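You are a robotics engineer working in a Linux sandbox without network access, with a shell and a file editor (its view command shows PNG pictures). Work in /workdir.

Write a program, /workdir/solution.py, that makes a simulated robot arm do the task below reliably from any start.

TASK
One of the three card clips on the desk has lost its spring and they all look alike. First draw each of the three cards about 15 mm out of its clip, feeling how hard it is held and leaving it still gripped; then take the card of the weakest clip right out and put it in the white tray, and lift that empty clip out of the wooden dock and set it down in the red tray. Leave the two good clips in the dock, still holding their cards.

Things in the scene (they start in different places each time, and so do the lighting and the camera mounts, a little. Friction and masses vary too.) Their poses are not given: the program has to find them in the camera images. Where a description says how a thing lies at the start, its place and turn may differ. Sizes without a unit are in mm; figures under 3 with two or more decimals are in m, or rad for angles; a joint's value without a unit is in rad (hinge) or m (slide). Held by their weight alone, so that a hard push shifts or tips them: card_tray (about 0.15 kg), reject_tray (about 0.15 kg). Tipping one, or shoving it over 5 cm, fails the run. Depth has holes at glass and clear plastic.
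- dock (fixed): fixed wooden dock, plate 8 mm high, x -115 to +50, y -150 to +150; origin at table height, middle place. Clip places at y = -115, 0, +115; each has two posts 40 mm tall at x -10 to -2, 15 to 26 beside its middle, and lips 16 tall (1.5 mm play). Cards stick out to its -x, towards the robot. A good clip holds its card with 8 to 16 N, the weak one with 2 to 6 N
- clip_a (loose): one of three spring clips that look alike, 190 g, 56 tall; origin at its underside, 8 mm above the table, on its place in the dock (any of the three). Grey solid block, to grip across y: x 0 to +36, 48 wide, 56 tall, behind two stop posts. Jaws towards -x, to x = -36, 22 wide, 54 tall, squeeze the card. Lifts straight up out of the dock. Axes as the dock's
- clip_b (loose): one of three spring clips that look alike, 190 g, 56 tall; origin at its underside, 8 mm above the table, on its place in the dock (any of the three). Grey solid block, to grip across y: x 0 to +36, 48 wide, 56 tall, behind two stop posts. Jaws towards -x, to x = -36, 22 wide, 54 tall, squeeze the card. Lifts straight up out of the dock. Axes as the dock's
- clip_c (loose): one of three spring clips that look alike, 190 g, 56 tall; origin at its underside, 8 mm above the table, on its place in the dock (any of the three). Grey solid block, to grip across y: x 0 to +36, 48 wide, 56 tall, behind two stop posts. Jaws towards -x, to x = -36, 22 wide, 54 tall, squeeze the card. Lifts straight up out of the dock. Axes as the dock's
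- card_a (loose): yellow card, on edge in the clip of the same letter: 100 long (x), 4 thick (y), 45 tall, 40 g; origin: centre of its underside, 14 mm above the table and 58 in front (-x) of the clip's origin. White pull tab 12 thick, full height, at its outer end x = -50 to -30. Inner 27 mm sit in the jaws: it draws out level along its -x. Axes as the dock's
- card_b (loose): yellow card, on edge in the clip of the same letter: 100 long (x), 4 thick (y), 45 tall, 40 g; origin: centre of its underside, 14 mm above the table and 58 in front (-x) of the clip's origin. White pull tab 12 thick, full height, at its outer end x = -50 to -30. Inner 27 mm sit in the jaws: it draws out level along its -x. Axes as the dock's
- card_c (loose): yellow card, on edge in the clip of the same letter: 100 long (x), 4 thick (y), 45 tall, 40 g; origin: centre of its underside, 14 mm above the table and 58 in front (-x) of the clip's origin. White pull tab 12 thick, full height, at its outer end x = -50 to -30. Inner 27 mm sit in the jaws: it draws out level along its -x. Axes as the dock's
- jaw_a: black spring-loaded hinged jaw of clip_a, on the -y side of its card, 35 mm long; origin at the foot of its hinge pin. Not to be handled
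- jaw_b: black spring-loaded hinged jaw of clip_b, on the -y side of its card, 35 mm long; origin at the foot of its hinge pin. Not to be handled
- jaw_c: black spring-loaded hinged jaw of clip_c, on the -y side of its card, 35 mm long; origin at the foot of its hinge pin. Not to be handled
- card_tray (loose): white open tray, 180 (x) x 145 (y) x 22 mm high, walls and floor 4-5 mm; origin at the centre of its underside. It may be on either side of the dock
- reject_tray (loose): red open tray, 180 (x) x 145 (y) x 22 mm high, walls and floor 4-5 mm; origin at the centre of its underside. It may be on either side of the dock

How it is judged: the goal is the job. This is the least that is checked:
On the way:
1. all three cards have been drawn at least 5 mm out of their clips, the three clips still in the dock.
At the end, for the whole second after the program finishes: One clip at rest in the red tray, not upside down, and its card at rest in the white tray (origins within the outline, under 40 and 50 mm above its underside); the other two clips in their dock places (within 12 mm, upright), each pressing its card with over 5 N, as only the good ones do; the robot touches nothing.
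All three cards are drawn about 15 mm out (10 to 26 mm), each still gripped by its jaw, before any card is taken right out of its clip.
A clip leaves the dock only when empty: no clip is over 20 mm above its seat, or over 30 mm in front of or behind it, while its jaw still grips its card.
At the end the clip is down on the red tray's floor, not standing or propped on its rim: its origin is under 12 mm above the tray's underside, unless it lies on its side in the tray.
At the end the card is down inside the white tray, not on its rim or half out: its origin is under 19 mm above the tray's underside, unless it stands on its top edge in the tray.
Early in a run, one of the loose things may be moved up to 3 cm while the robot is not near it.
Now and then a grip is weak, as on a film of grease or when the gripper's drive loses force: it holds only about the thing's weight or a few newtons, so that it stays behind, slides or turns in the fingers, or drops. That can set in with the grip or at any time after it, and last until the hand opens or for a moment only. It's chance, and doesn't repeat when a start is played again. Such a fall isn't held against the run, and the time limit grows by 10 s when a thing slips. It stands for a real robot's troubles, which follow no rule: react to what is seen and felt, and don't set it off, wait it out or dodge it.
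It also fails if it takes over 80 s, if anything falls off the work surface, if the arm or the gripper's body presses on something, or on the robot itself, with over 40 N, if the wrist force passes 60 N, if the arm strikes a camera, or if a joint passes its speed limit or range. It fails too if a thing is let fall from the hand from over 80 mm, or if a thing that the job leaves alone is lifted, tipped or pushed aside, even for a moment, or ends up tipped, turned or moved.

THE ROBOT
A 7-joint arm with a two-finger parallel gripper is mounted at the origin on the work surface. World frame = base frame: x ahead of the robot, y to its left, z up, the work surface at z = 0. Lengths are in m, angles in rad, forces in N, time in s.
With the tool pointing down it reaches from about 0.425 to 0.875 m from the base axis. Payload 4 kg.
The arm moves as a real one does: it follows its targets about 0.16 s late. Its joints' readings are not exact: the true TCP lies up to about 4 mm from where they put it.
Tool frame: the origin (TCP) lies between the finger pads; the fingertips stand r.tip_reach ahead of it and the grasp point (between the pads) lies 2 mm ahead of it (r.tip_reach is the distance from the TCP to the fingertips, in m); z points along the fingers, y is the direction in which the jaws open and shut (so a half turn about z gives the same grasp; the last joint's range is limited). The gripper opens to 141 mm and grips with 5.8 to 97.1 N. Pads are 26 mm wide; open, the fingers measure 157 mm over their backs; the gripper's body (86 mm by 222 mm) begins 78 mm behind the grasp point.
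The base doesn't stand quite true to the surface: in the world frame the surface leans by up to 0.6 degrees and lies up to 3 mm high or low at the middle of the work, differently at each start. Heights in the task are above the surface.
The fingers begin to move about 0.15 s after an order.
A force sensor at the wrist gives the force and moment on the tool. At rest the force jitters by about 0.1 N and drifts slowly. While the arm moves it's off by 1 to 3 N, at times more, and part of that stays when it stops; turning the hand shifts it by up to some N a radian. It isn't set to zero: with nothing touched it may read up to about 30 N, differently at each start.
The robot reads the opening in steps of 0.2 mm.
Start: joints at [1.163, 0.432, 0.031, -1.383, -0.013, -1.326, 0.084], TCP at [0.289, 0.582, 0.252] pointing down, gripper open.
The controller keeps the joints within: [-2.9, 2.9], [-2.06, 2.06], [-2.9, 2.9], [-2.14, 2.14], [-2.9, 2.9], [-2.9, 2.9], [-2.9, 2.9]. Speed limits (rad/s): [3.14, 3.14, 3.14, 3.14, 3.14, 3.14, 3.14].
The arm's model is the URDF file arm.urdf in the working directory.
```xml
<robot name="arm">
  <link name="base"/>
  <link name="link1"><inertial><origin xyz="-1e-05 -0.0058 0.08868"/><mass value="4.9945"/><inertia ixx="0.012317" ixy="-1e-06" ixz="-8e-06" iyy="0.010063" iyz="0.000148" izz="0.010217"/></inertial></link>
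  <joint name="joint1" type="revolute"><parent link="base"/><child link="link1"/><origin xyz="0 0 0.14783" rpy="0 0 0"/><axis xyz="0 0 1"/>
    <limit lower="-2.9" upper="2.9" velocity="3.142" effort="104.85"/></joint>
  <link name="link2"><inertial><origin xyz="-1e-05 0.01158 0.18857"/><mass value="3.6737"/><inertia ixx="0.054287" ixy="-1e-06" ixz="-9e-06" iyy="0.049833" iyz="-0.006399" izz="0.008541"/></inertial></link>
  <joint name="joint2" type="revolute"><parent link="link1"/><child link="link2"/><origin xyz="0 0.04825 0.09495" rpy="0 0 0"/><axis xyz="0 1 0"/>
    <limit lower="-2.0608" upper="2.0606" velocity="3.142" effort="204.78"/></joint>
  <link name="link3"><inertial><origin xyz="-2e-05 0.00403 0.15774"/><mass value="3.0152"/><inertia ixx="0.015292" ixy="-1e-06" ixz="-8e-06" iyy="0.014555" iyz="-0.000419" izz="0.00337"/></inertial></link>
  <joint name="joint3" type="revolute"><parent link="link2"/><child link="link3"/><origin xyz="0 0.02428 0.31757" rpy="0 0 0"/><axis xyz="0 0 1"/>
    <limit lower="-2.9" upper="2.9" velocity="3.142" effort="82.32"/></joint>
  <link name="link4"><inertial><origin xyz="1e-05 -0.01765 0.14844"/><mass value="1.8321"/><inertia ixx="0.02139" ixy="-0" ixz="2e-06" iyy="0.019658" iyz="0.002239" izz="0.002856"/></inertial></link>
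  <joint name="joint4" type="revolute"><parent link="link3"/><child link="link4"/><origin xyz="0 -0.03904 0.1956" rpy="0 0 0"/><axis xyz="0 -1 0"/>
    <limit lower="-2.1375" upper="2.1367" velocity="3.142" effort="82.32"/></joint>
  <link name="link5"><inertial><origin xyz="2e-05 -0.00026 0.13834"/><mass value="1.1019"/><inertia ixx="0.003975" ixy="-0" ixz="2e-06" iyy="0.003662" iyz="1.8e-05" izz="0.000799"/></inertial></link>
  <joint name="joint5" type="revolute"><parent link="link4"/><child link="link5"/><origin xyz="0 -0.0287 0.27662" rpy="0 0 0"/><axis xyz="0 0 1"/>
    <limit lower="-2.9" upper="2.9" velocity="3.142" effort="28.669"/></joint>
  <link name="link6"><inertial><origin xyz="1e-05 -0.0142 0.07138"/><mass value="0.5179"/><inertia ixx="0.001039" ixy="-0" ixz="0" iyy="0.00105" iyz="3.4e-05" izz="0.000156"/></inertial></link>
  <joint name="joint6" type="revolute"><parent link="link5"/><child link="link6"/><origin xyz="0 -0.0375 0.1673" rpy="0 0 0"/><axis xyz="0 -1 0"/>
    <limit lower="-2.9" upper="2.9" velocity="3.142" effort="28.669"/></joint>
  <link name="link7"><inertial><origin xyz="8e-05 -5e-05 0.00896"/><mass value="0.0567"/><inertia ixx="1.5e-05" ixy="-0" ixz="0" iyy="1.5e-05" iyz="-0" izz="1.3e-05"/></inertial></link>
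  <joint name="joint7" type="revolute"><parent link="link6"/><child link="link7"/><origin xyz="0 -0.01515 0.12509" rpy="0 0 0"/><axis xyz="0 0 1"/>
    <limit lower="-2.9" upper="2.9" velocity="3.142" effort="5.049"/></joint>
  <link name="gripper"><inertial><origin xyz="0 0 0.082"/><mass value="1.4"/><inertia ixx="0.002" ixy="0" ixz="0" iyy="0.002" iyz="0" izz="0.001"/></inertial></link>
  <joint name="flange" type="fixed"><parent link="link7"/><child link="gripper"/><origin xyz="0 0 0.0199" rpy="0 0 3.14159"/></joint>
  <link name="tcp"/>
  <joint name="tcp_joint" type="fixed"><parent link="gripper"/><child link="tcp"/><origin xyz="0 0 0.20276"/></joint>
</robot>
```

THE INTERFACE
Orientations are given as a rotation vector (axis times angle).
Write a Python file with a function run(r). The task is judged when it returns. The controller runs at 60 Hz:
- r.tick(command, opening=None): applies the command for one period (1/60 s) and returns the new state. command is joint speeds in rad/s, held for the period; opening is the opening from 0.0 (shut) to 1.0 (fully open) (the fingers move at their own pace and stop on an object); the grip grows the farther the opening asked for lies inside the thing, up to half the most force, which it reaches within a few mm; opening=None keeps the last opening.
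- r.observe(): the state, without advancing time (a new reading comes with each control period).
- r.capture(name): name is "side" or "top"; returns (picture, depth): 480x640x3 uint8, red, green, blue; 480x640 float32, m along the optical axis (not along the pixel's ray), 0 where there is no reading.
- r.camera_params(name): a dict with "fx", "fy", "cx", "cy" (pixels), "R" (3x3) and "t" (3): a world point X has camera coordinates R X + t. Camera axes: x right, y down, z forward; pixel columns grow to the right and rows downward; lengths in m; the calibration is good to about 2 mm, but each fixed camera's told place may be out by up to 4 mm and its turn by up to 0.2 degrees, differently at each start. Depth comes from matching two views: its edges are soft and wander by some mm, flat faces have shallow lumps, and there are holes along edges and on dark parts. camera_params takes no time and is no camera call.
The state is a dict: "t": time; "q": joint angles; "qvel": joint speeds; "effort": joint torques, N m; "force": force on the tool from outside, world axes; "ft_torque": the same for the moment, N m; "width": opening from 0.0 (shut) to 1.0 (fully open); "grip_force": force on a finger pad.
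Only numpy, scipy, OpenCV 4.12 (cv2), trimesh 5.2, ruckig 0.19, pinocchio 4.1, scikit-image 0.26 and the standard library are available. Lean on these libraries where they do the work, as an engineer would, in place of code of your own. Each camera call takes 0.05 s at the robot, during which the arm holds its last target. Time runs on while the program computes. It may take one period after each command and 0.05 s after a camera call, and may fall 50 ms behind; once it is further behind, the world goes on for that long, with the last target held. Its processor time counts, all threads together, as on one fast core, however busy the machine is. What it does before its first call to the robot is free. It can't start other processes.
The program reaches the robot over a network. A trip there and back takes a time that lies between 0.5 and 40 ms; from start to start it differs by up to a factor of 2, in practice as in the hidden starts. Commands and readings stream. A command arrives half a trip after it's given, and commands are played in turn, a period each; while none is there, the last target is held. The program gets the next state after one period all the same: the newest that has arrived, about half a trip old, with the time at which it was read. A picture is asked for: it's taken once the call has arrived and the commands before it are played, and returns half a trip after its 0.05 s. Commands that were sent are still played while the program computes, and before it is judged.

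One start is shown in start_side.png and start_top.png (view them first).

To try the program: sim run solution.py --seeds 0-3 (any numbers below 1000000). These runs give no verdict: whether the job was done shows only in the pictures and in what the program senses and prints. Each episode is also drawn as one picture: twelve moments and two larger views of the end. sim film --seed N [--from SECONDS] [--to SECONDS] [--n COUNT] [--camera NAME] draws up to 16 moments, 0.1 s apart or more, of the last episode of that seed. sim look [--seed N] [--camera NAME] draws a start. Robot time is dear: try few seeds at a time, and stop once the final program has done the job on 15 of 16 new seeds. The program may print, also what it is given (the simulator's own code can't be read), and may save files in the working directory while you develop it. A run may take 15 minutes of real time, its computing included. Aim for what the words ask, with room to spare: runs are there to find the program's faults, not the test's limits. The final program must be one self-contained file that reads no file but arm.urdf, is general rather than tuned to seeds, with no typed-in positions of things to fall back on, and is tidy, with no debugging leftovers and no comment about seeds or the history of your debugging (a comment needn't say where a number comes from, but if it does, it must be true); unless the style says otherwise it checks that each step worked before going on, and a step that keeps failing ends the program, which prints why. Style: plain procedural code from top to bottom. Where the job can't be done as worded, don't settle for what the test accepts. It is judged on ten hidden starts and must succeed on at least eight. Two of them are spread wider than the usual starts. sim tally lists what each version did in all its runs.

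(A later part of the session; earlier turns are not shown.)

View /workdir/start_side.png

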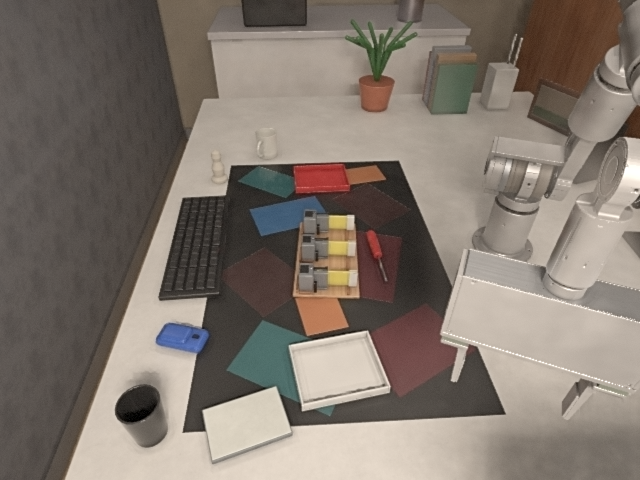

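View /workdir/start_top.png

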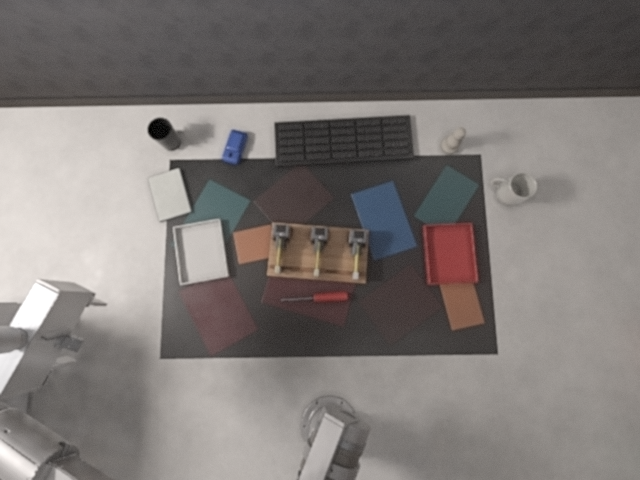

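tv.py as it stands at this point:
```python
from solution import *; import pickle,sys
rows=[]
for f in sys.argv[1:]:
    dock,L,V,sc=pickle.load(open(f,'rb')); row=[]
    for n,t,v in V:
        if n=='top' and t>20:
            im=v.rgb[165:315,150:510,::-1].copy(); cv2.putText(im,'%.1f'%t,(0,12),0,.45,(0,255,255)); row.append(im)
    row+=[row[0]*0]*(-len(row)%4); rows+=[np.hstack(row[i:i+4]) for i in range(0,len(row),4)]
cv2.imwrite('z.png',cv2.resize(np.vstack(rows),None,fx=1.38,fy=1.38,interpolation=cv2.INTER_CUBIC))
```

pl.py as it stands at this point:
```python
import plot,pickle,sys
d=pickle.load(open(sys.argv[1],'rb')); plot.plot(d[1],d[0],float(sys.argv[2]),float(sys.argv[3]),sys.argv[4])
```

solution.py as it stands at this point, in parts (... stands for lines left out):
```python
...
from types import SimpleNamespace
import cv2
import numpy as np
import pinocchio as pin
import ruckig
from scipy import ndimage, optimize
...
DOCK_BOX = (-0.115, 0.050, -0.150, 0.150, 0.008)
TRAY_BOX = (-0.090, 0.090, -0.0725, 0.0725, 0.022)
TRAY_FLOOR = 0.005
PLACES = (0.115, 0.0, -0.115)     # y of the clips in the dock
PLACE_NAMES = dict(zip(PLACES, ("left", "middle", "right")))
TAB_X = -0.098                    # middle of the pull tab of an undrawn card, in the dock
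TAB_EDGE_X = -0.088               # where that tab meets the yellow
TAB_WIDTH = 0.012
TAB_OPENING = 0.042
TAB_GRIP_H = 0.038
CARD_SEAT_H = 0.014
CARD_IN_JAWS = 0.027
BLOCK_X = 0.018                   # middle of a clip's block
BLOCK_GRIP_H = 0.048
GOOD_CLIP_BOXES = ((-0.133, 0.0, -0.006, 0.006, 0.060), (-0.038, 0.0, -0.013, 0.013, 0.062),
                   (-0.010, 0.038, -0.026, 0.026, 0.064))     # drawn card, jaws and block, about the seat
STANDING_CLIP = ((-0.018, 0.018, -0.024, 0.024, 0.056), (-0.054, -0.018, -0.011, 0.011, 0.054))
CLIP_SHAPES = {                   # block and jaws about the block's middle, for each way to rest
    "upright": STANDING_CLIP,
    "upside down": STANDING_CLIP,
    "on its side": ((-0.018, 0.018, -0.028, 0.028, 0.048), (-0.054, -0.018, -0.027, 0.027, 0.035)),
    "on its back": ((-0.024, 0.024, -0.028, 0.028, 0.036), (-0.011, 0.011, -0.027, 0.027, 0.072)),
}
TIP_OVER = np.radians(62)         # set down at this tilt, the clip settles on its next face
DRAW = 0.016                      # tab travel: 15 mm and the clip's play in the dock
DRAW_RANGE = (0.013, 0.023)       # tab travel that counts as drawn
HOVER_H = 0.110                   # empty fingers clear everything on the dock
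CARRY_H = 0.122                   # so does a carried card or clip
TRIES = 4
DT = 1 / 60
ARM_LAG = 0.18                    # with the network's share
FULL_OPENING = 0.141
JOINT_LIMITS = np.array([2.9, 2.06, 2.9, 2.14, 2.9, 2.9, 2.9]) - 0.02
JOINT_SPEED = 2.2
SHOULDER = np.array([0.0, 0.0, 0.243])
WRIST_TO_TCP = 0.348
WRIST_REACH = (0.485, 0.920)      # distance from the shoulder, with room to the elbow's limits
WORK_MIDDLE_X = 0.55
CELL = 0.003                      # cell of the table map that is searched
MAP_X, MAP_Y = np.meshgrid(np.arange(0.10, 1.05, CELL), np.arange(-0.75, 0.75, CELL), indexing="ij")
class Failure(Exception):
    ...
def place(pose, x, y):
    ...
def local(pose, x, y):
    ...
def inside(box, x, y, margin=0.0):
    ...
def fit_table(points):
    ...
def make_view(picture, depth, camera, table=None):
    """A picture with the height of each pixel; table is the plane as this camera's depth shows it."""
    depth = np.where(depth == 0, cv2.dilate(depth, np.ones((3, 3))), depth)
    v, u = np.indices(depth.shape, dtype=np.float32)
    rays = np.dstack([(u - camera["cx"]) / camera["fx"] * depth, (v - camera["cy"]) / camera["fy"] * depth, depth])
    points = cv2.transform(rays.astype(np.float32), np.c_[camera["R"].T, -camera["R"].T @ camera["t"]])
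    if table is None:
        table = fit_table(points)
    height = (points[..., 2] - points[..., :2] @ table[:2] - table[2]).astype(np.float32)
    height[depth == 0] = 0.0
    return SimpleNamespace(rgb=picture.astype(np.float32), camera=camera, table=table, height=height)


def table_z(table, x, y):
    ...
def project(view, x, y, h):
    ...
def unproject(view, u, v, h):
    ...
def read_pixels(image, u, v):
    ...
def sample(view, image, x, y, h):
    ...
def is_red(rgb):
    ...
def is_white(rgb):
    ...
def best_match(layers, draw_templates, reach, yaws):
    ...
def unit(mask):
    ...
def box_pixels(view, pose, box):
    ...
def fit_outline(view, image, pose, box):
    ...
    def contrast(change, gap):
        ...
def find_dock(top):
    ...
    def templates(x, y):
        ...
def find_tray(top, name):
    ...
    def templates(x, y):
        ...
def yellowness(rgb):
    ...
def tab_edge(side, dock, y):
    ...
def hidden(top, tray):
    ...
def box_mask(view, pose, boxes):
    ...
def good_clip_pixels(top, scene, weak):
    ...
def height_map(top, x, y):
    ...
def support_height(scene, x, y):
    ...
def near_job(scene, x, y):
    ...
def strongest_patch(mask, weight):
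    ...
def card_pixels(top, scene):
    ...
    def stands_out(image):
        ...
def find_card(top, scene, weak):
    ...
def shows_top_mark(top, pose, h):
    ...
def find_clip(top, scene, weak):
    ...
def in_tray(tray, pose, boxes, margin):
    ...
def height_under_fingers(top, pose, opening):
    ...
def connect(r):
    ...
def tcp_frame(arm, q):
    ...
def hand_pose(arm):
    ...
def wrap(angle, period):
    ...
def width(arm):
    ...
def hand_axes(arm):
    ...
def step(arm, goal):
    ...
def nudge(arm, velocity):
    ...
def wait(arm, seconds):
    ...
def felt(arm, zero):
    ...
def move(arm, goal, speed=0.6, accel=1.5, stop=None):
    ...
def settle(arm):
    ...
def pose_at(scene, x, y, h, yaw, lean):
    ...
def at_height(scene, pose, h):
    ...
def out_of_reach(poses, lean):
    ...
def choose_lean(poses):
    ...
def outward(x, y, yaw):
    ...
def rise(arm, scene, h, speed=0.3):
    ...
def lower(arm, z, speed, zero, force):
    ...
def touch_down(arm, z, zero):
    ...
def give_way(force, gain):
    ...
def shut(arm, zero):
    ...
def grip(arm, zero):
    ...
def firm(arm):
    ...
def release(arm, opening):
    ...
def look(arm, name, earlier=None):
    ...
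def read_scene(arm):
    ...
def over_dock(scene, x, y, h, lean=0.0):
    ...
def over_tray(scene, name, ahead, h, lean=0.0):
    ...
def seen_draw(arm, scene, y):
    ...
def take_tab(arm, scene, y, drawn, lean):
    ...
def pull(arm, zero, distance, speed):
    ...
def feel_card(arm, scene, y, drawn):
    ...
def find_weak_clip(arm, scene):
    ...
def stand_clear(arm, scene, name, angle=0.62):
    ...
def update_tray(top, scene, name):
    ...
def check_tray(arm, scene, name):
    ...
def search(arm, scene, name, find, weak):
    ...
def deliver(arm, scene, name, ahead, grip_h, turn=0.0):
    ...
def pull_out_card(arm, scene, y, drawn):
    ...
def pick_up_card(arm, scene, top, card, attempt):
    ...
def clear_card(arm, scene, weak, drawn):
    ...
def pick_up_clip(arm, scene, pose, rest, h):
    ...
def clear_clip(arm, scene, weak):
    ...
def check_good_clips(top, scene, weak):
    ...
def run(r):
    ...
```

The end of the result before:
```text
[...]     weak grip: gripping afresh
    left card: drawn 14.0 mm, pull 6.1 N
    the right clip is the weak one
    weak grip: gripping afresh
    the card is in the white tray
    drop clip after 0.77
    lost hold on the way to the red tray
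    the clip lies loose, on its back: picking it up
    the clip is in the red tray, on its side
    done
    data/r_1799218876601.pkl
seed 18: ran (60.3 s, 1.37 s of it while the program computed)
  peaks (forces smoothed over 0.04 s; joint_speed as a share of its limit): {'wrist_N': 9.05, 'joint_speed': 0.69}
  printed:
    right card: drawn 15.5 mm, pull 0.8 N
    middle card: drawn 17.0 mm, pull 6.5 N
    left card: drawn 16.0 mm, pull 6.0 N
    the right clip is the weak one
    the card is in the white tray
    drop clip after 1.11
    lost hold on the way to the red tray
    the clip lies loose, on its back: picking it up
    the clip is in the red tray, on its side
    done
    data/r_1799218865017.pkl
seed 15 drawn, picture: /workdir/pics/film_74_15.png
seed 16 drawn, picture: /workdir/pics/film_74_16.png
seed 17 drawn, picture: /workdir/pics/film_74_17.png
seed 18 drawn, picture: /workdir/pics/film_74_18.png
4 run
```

```bash
cd /workdir; python tv.py data/r_1799218879721.pkl data/r_1799218876601.pkl data/r_1799218865017.pkl data/r_1799218888201.pkl; python pl.py data/r_1799218876601.pkl 8 27 pl0.png
```

View /workdir/z.png

View /workdir/pl0.png

View /workdir/pics/film_74_16.png

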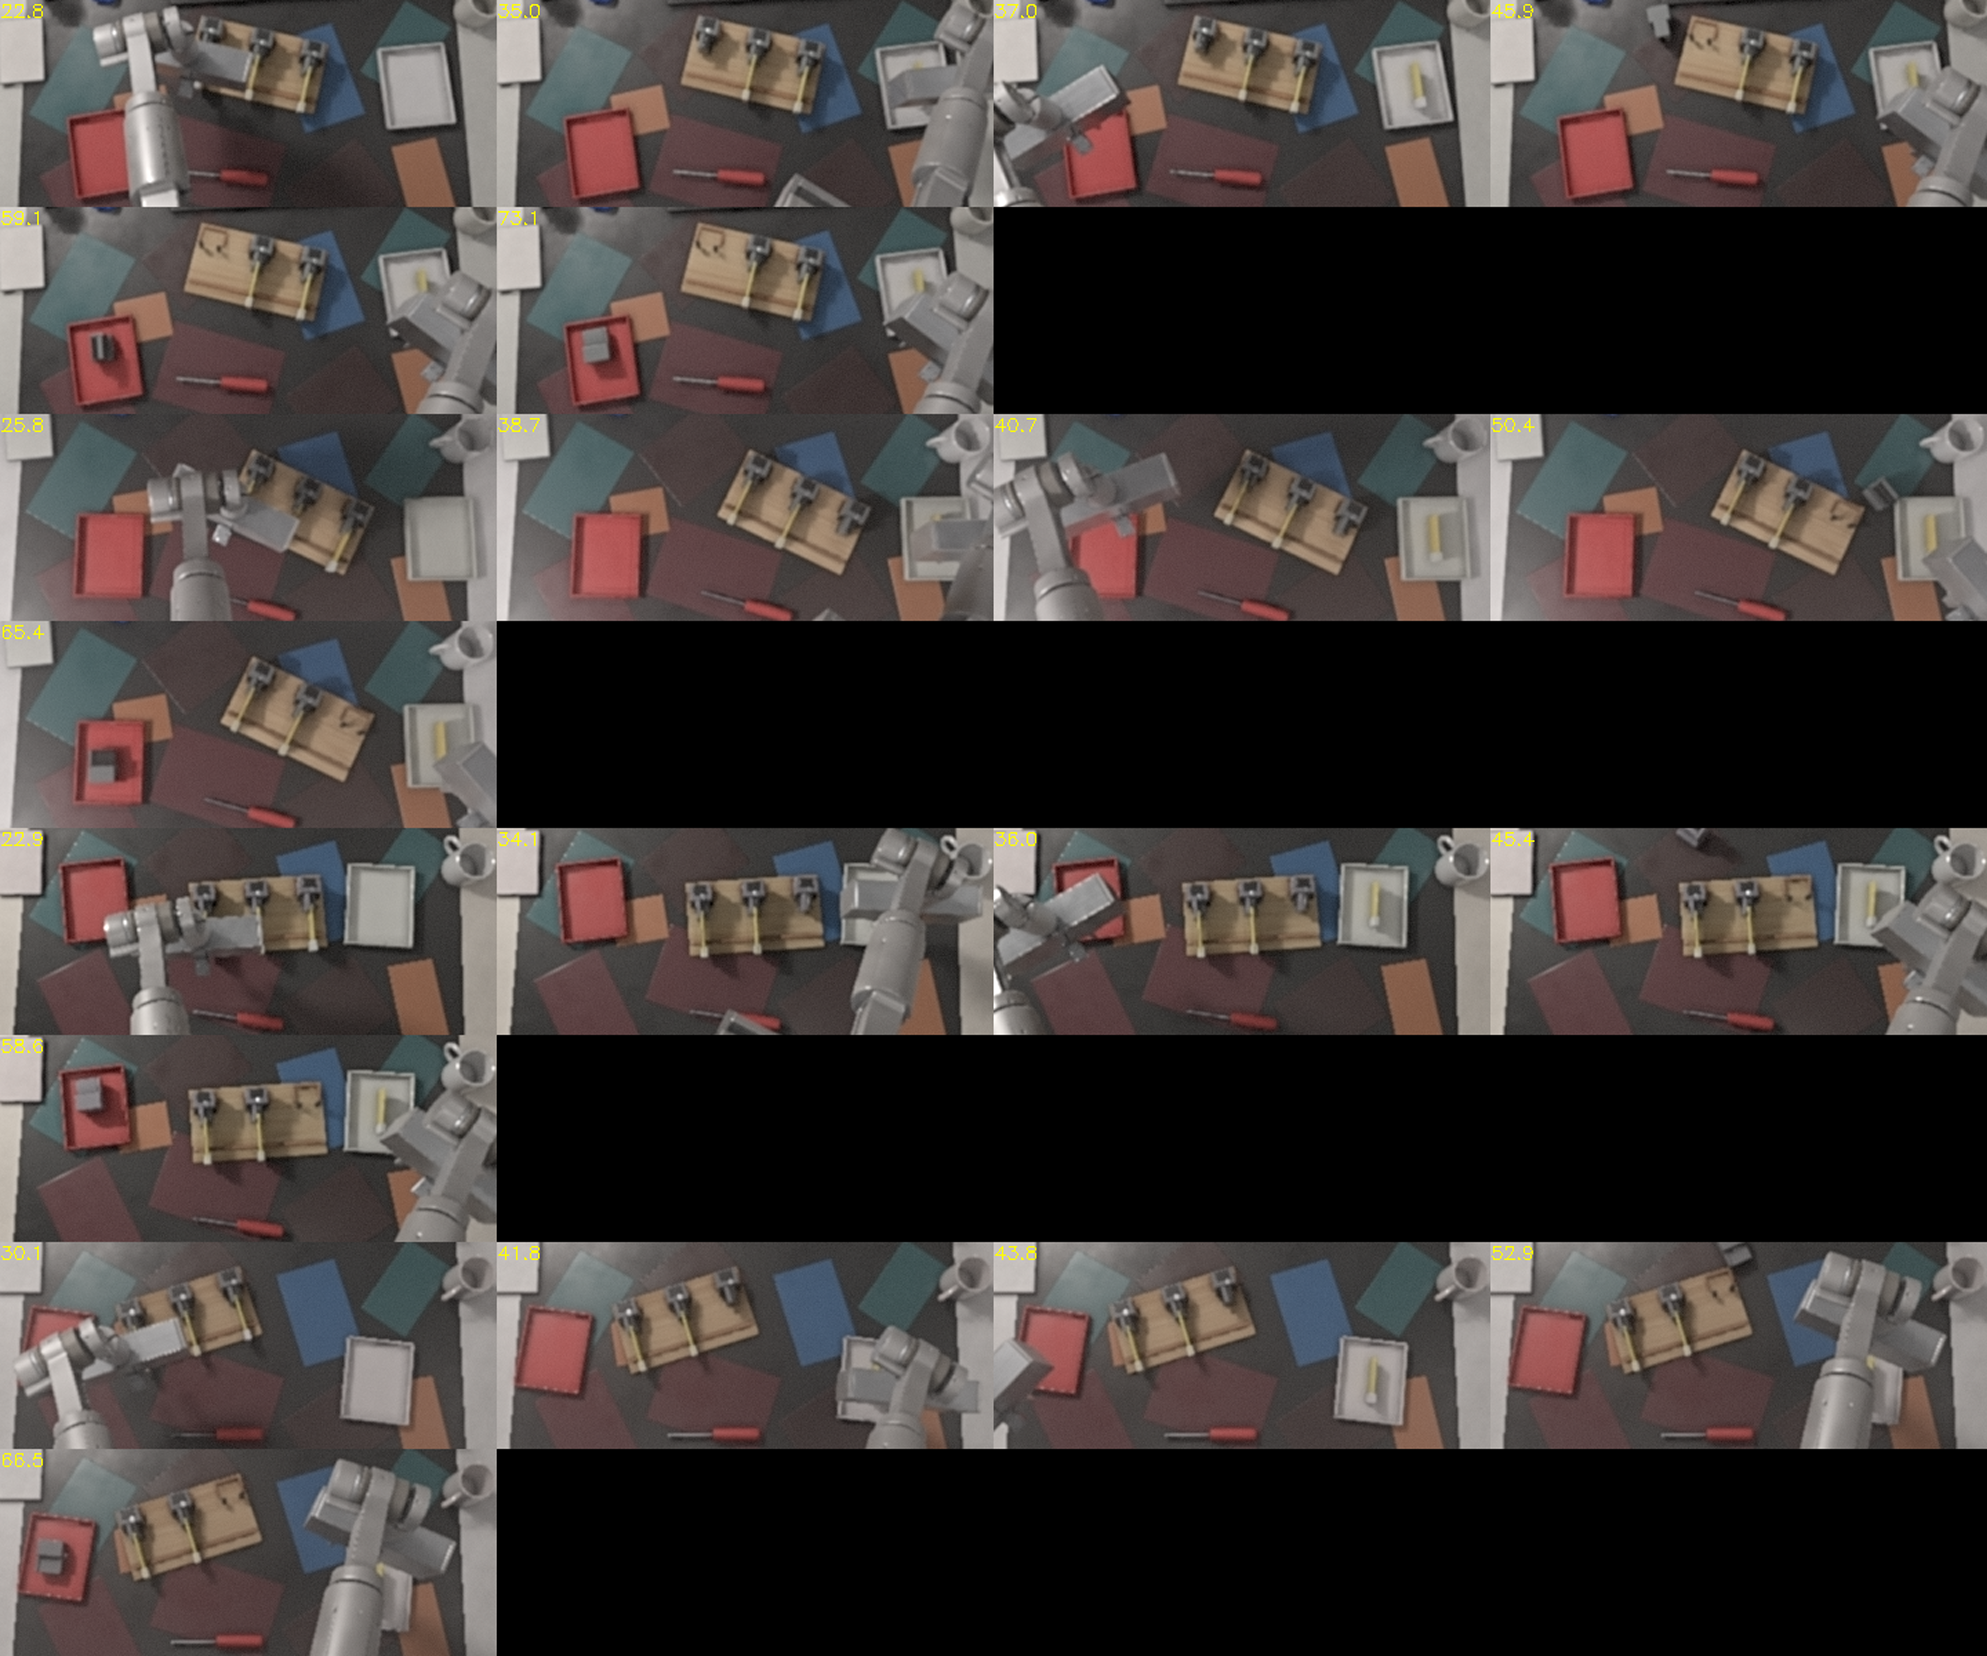

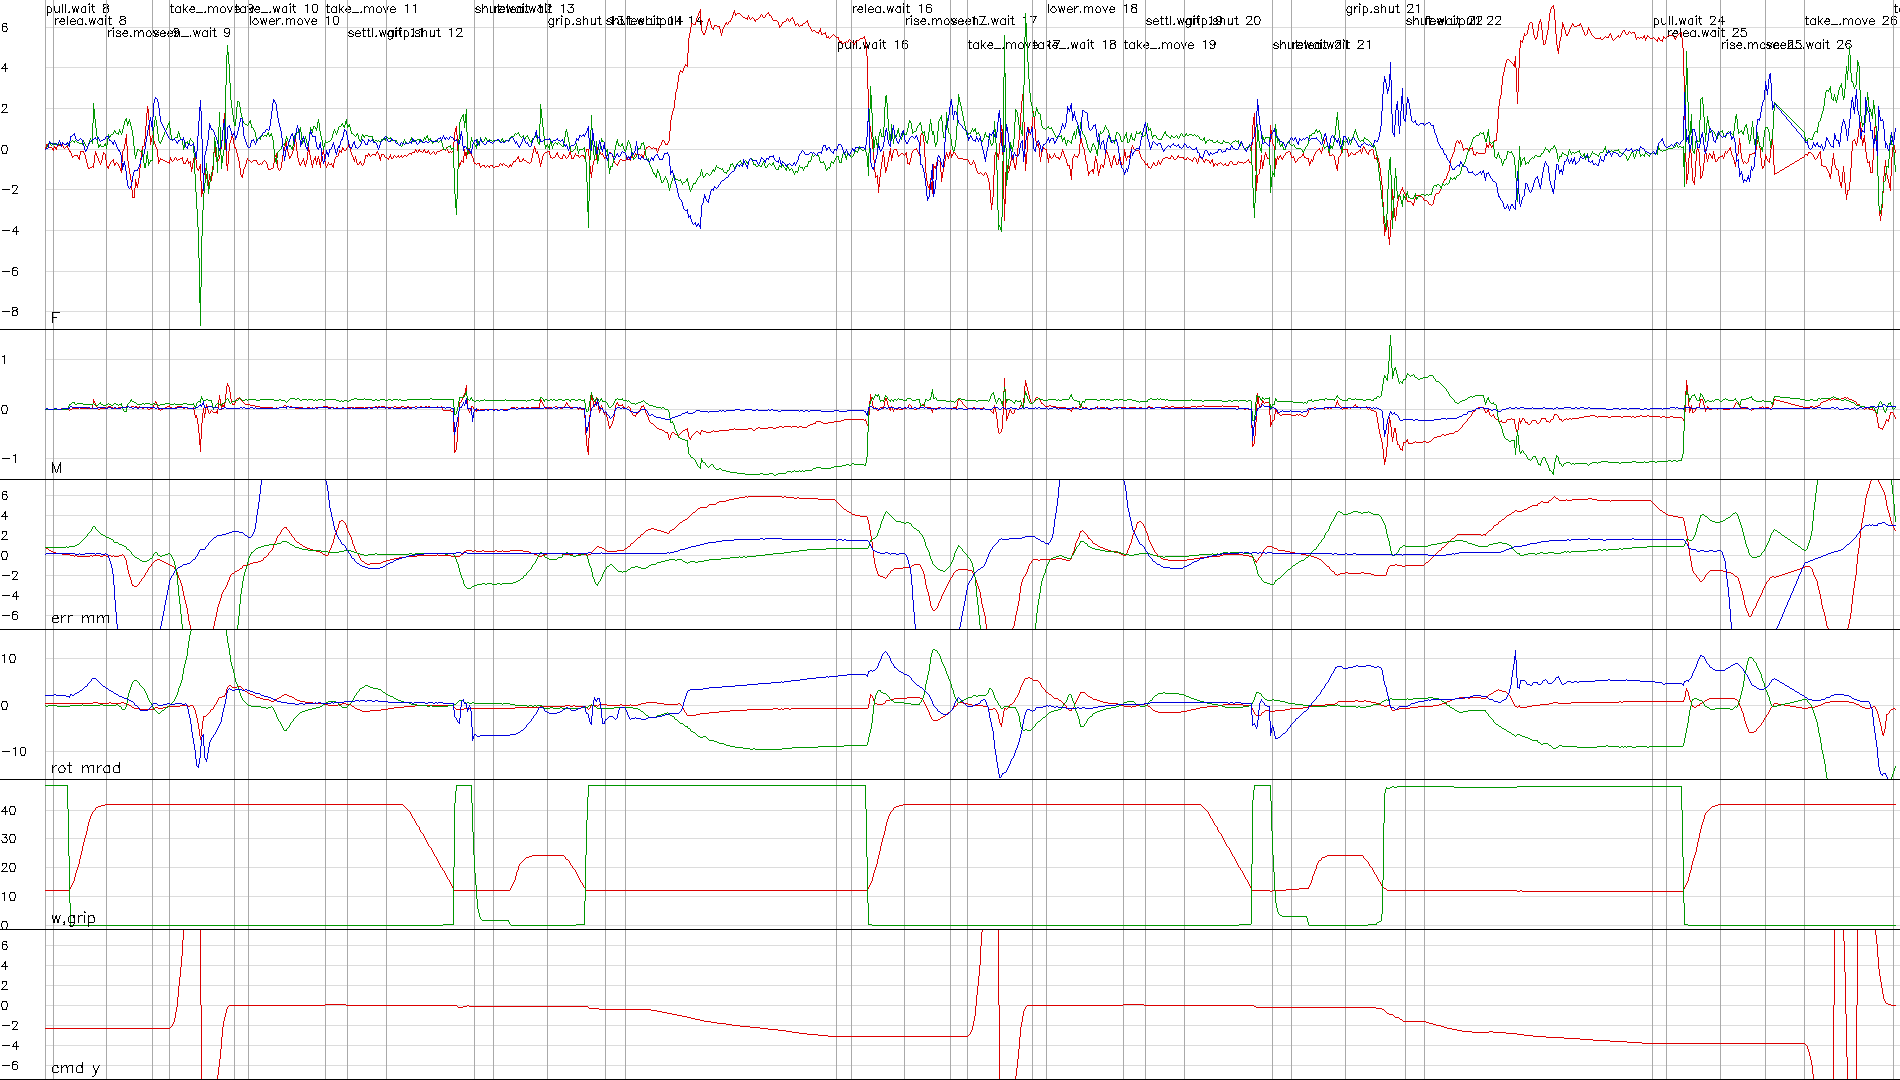

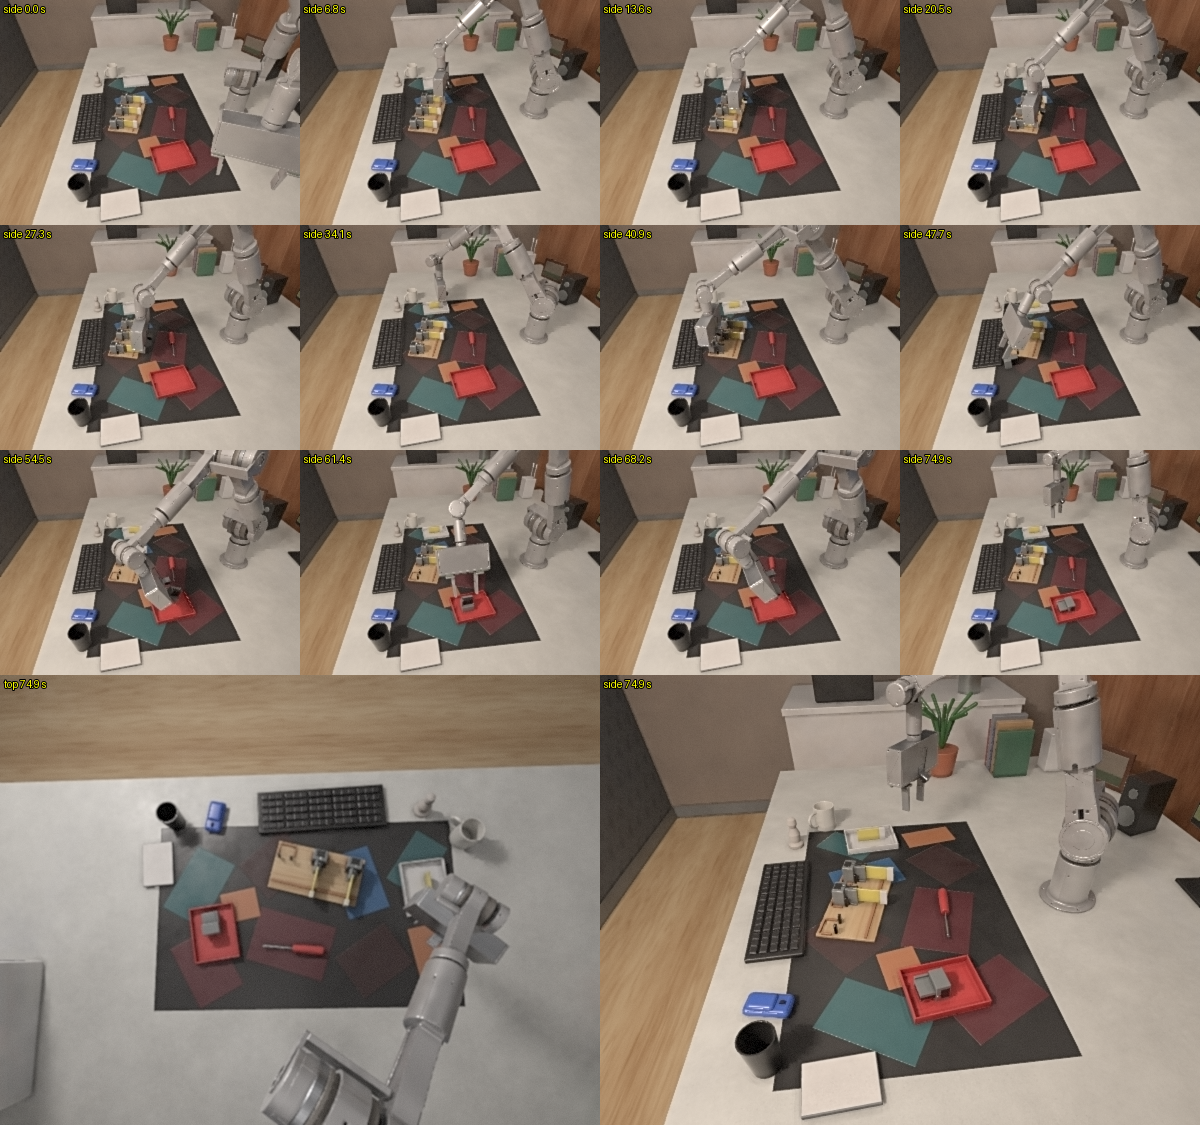

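```bash
cd /workdir; python - <<'E'
import pickle,numpy as np,glob
from solution import *
for f in sorted(glob.glob('data/r_*'))[-8:]:
    try: L=pickle.load(open(f,'rb'))[1]
    except Exception: continue
    q=np.array([l['q'] for l in L]); v=abs(np.array([l['qvel'] for l in L])); i=v.max(1).argmax()
    print(q.min(0).round(2),q.max(0).round(2),v[i].round(1),q[i,5].round(2),L[i]['stack'][:2])
for f in sorted(glob.glob('data/s_*'))[:12]:
    d=pickle.load(open(f,'rb')); top=make_view(*d['top'][0],d['top_p']); H=height_map(top,MAP_X,MAP_Y)
    h=sample(top,cv2.medianBlur(top.height,3),MAP_X,MAP_Y,.09)
    o=[]
    for m in ((MAP_X>.5)&(MAP_X<.8)&(MAP_Y<-.42),(MAP_X>.65)&(MAP_X<.9)&(MAP_Y>.35)):
        k=m&(h>.06); o.append((h[m].max().round(3),MAP_X[k].min().round(2),abs(MAP_Y[k]).min().round(2)) if k.any() else None)
    print(str(o).replace('np.float64','').replace('np.float32',''))
E
```

```text
[-0.64  0.24  0.02 -2.07 -0.03 -1.33 -0.33] [ 1.16  0.67  0.04 -1.38  0.08 -0.72  0.67] [1.6 0.1 0.  0.3 0.1 0.  0.4] -1.06 ['move', 'stand_clear']
[-0.56  0.26  0.02 -2.04 -0.02 -1.32 -0.33] [ 1.16  0.71  0.03 -1.39 -0.01 -0.72  0.61] [1.2 0.1 0.  0.1 0.  0.  0.3] -1.01 ['move', 'stand_clear']
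[-0.62  0.24  0.02 -2.09 -0.03 -1.32 -0.4 ] [ 1.16  0.76  0.03 -1.32 -0.   -0.7   1.55] [0.7 0.4 0.  0.5 0.  0.  1.7] -1.08 ['move', 'pick_up_clip']
[-0.79  0.24  0.02 -2.09 -0.11 -1.32 -1.22] [ 1.16  0.65  0.03 -1.38  0.01 -0.7   0.7 ] [0.4 0.2 0.  0.2 0.  0.  1.4] -1.05 ['move', 'pick_up_clip']
[-0.62  0.24  0.02 -2.09 -0.94 -1.79 -0.39] [ 1.16  0.98  0.03 -0.94  0.17 -0.62  1.85] [1.1 0.4 0.  0.  1.3 0.1 2.2] -0.69 ['move', 'pick_up_clip']
[-0.79  0.24  0.02 -2.12 -1.56 -1.52 -0.62] [ 1.16  0.73  0.03 -1.38  0.25 -0.28  2.02] [0.5 0.1 0.  0.4 1.7 0.7 2.2] -0.5 ['move', 'pick_up_clip']
[-0.64  0.23  0.02 -1.97 -0.08 -1.58 -1.98] [ 1.16  0.78  0.04 -1.36  0.81 -0.18  0.54] [0.6 0.  0.  0.  1.1 0.  2.2] -0.75 ['move', 'deliver']
[-0.56  0.28  0.02 -2.01 -0.03 -1.32 -0.43] [ 1.16  0.8   0.03 -1.22 -0.01 -0.71  0.87] [1.4 0.  0.  0.2 0.  0.2 0.5] -0.96 ['move', 'stand_clear']
[((0.078), (0.63), (0.44)), ((0.089), (0.81), (0.45))]
[((0.077), (0.52), (0.57)), ((0.087), (0.81), (0.42))]
[((0.076), (0.63), (0.44)), ((0.092), (0.84), (0.45))]
[((0.081), (0.69), (0.49)), ((0.089), (0.79), (0.4))]
[((0.079), (0.65), (0.42)), ((0.089), (0.84), (0.43))]
[((0.079), (0.62), (0.45)), ((0.087), (0.83), (0.44))]
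[((0.08), (0.65), (0.49)), ((0.088), (0.82), (0.43))]
[((0.077), (0.65), (0.5)), ((0.089), (0.84), (0.43))]
[((0.078), (0.66), (0.49)), ((0.086), (0.84), (0.39))]
[((0.077), (0.62), (0.45)), ((0.088), (0.81), (0.46))]
[((0.075), (0.63), (0.48)), ((0.086), (0.82), (0.44))]
[((0.079), (0.61), (0.44)), ((0.09), (0.82), (0.45))]
```

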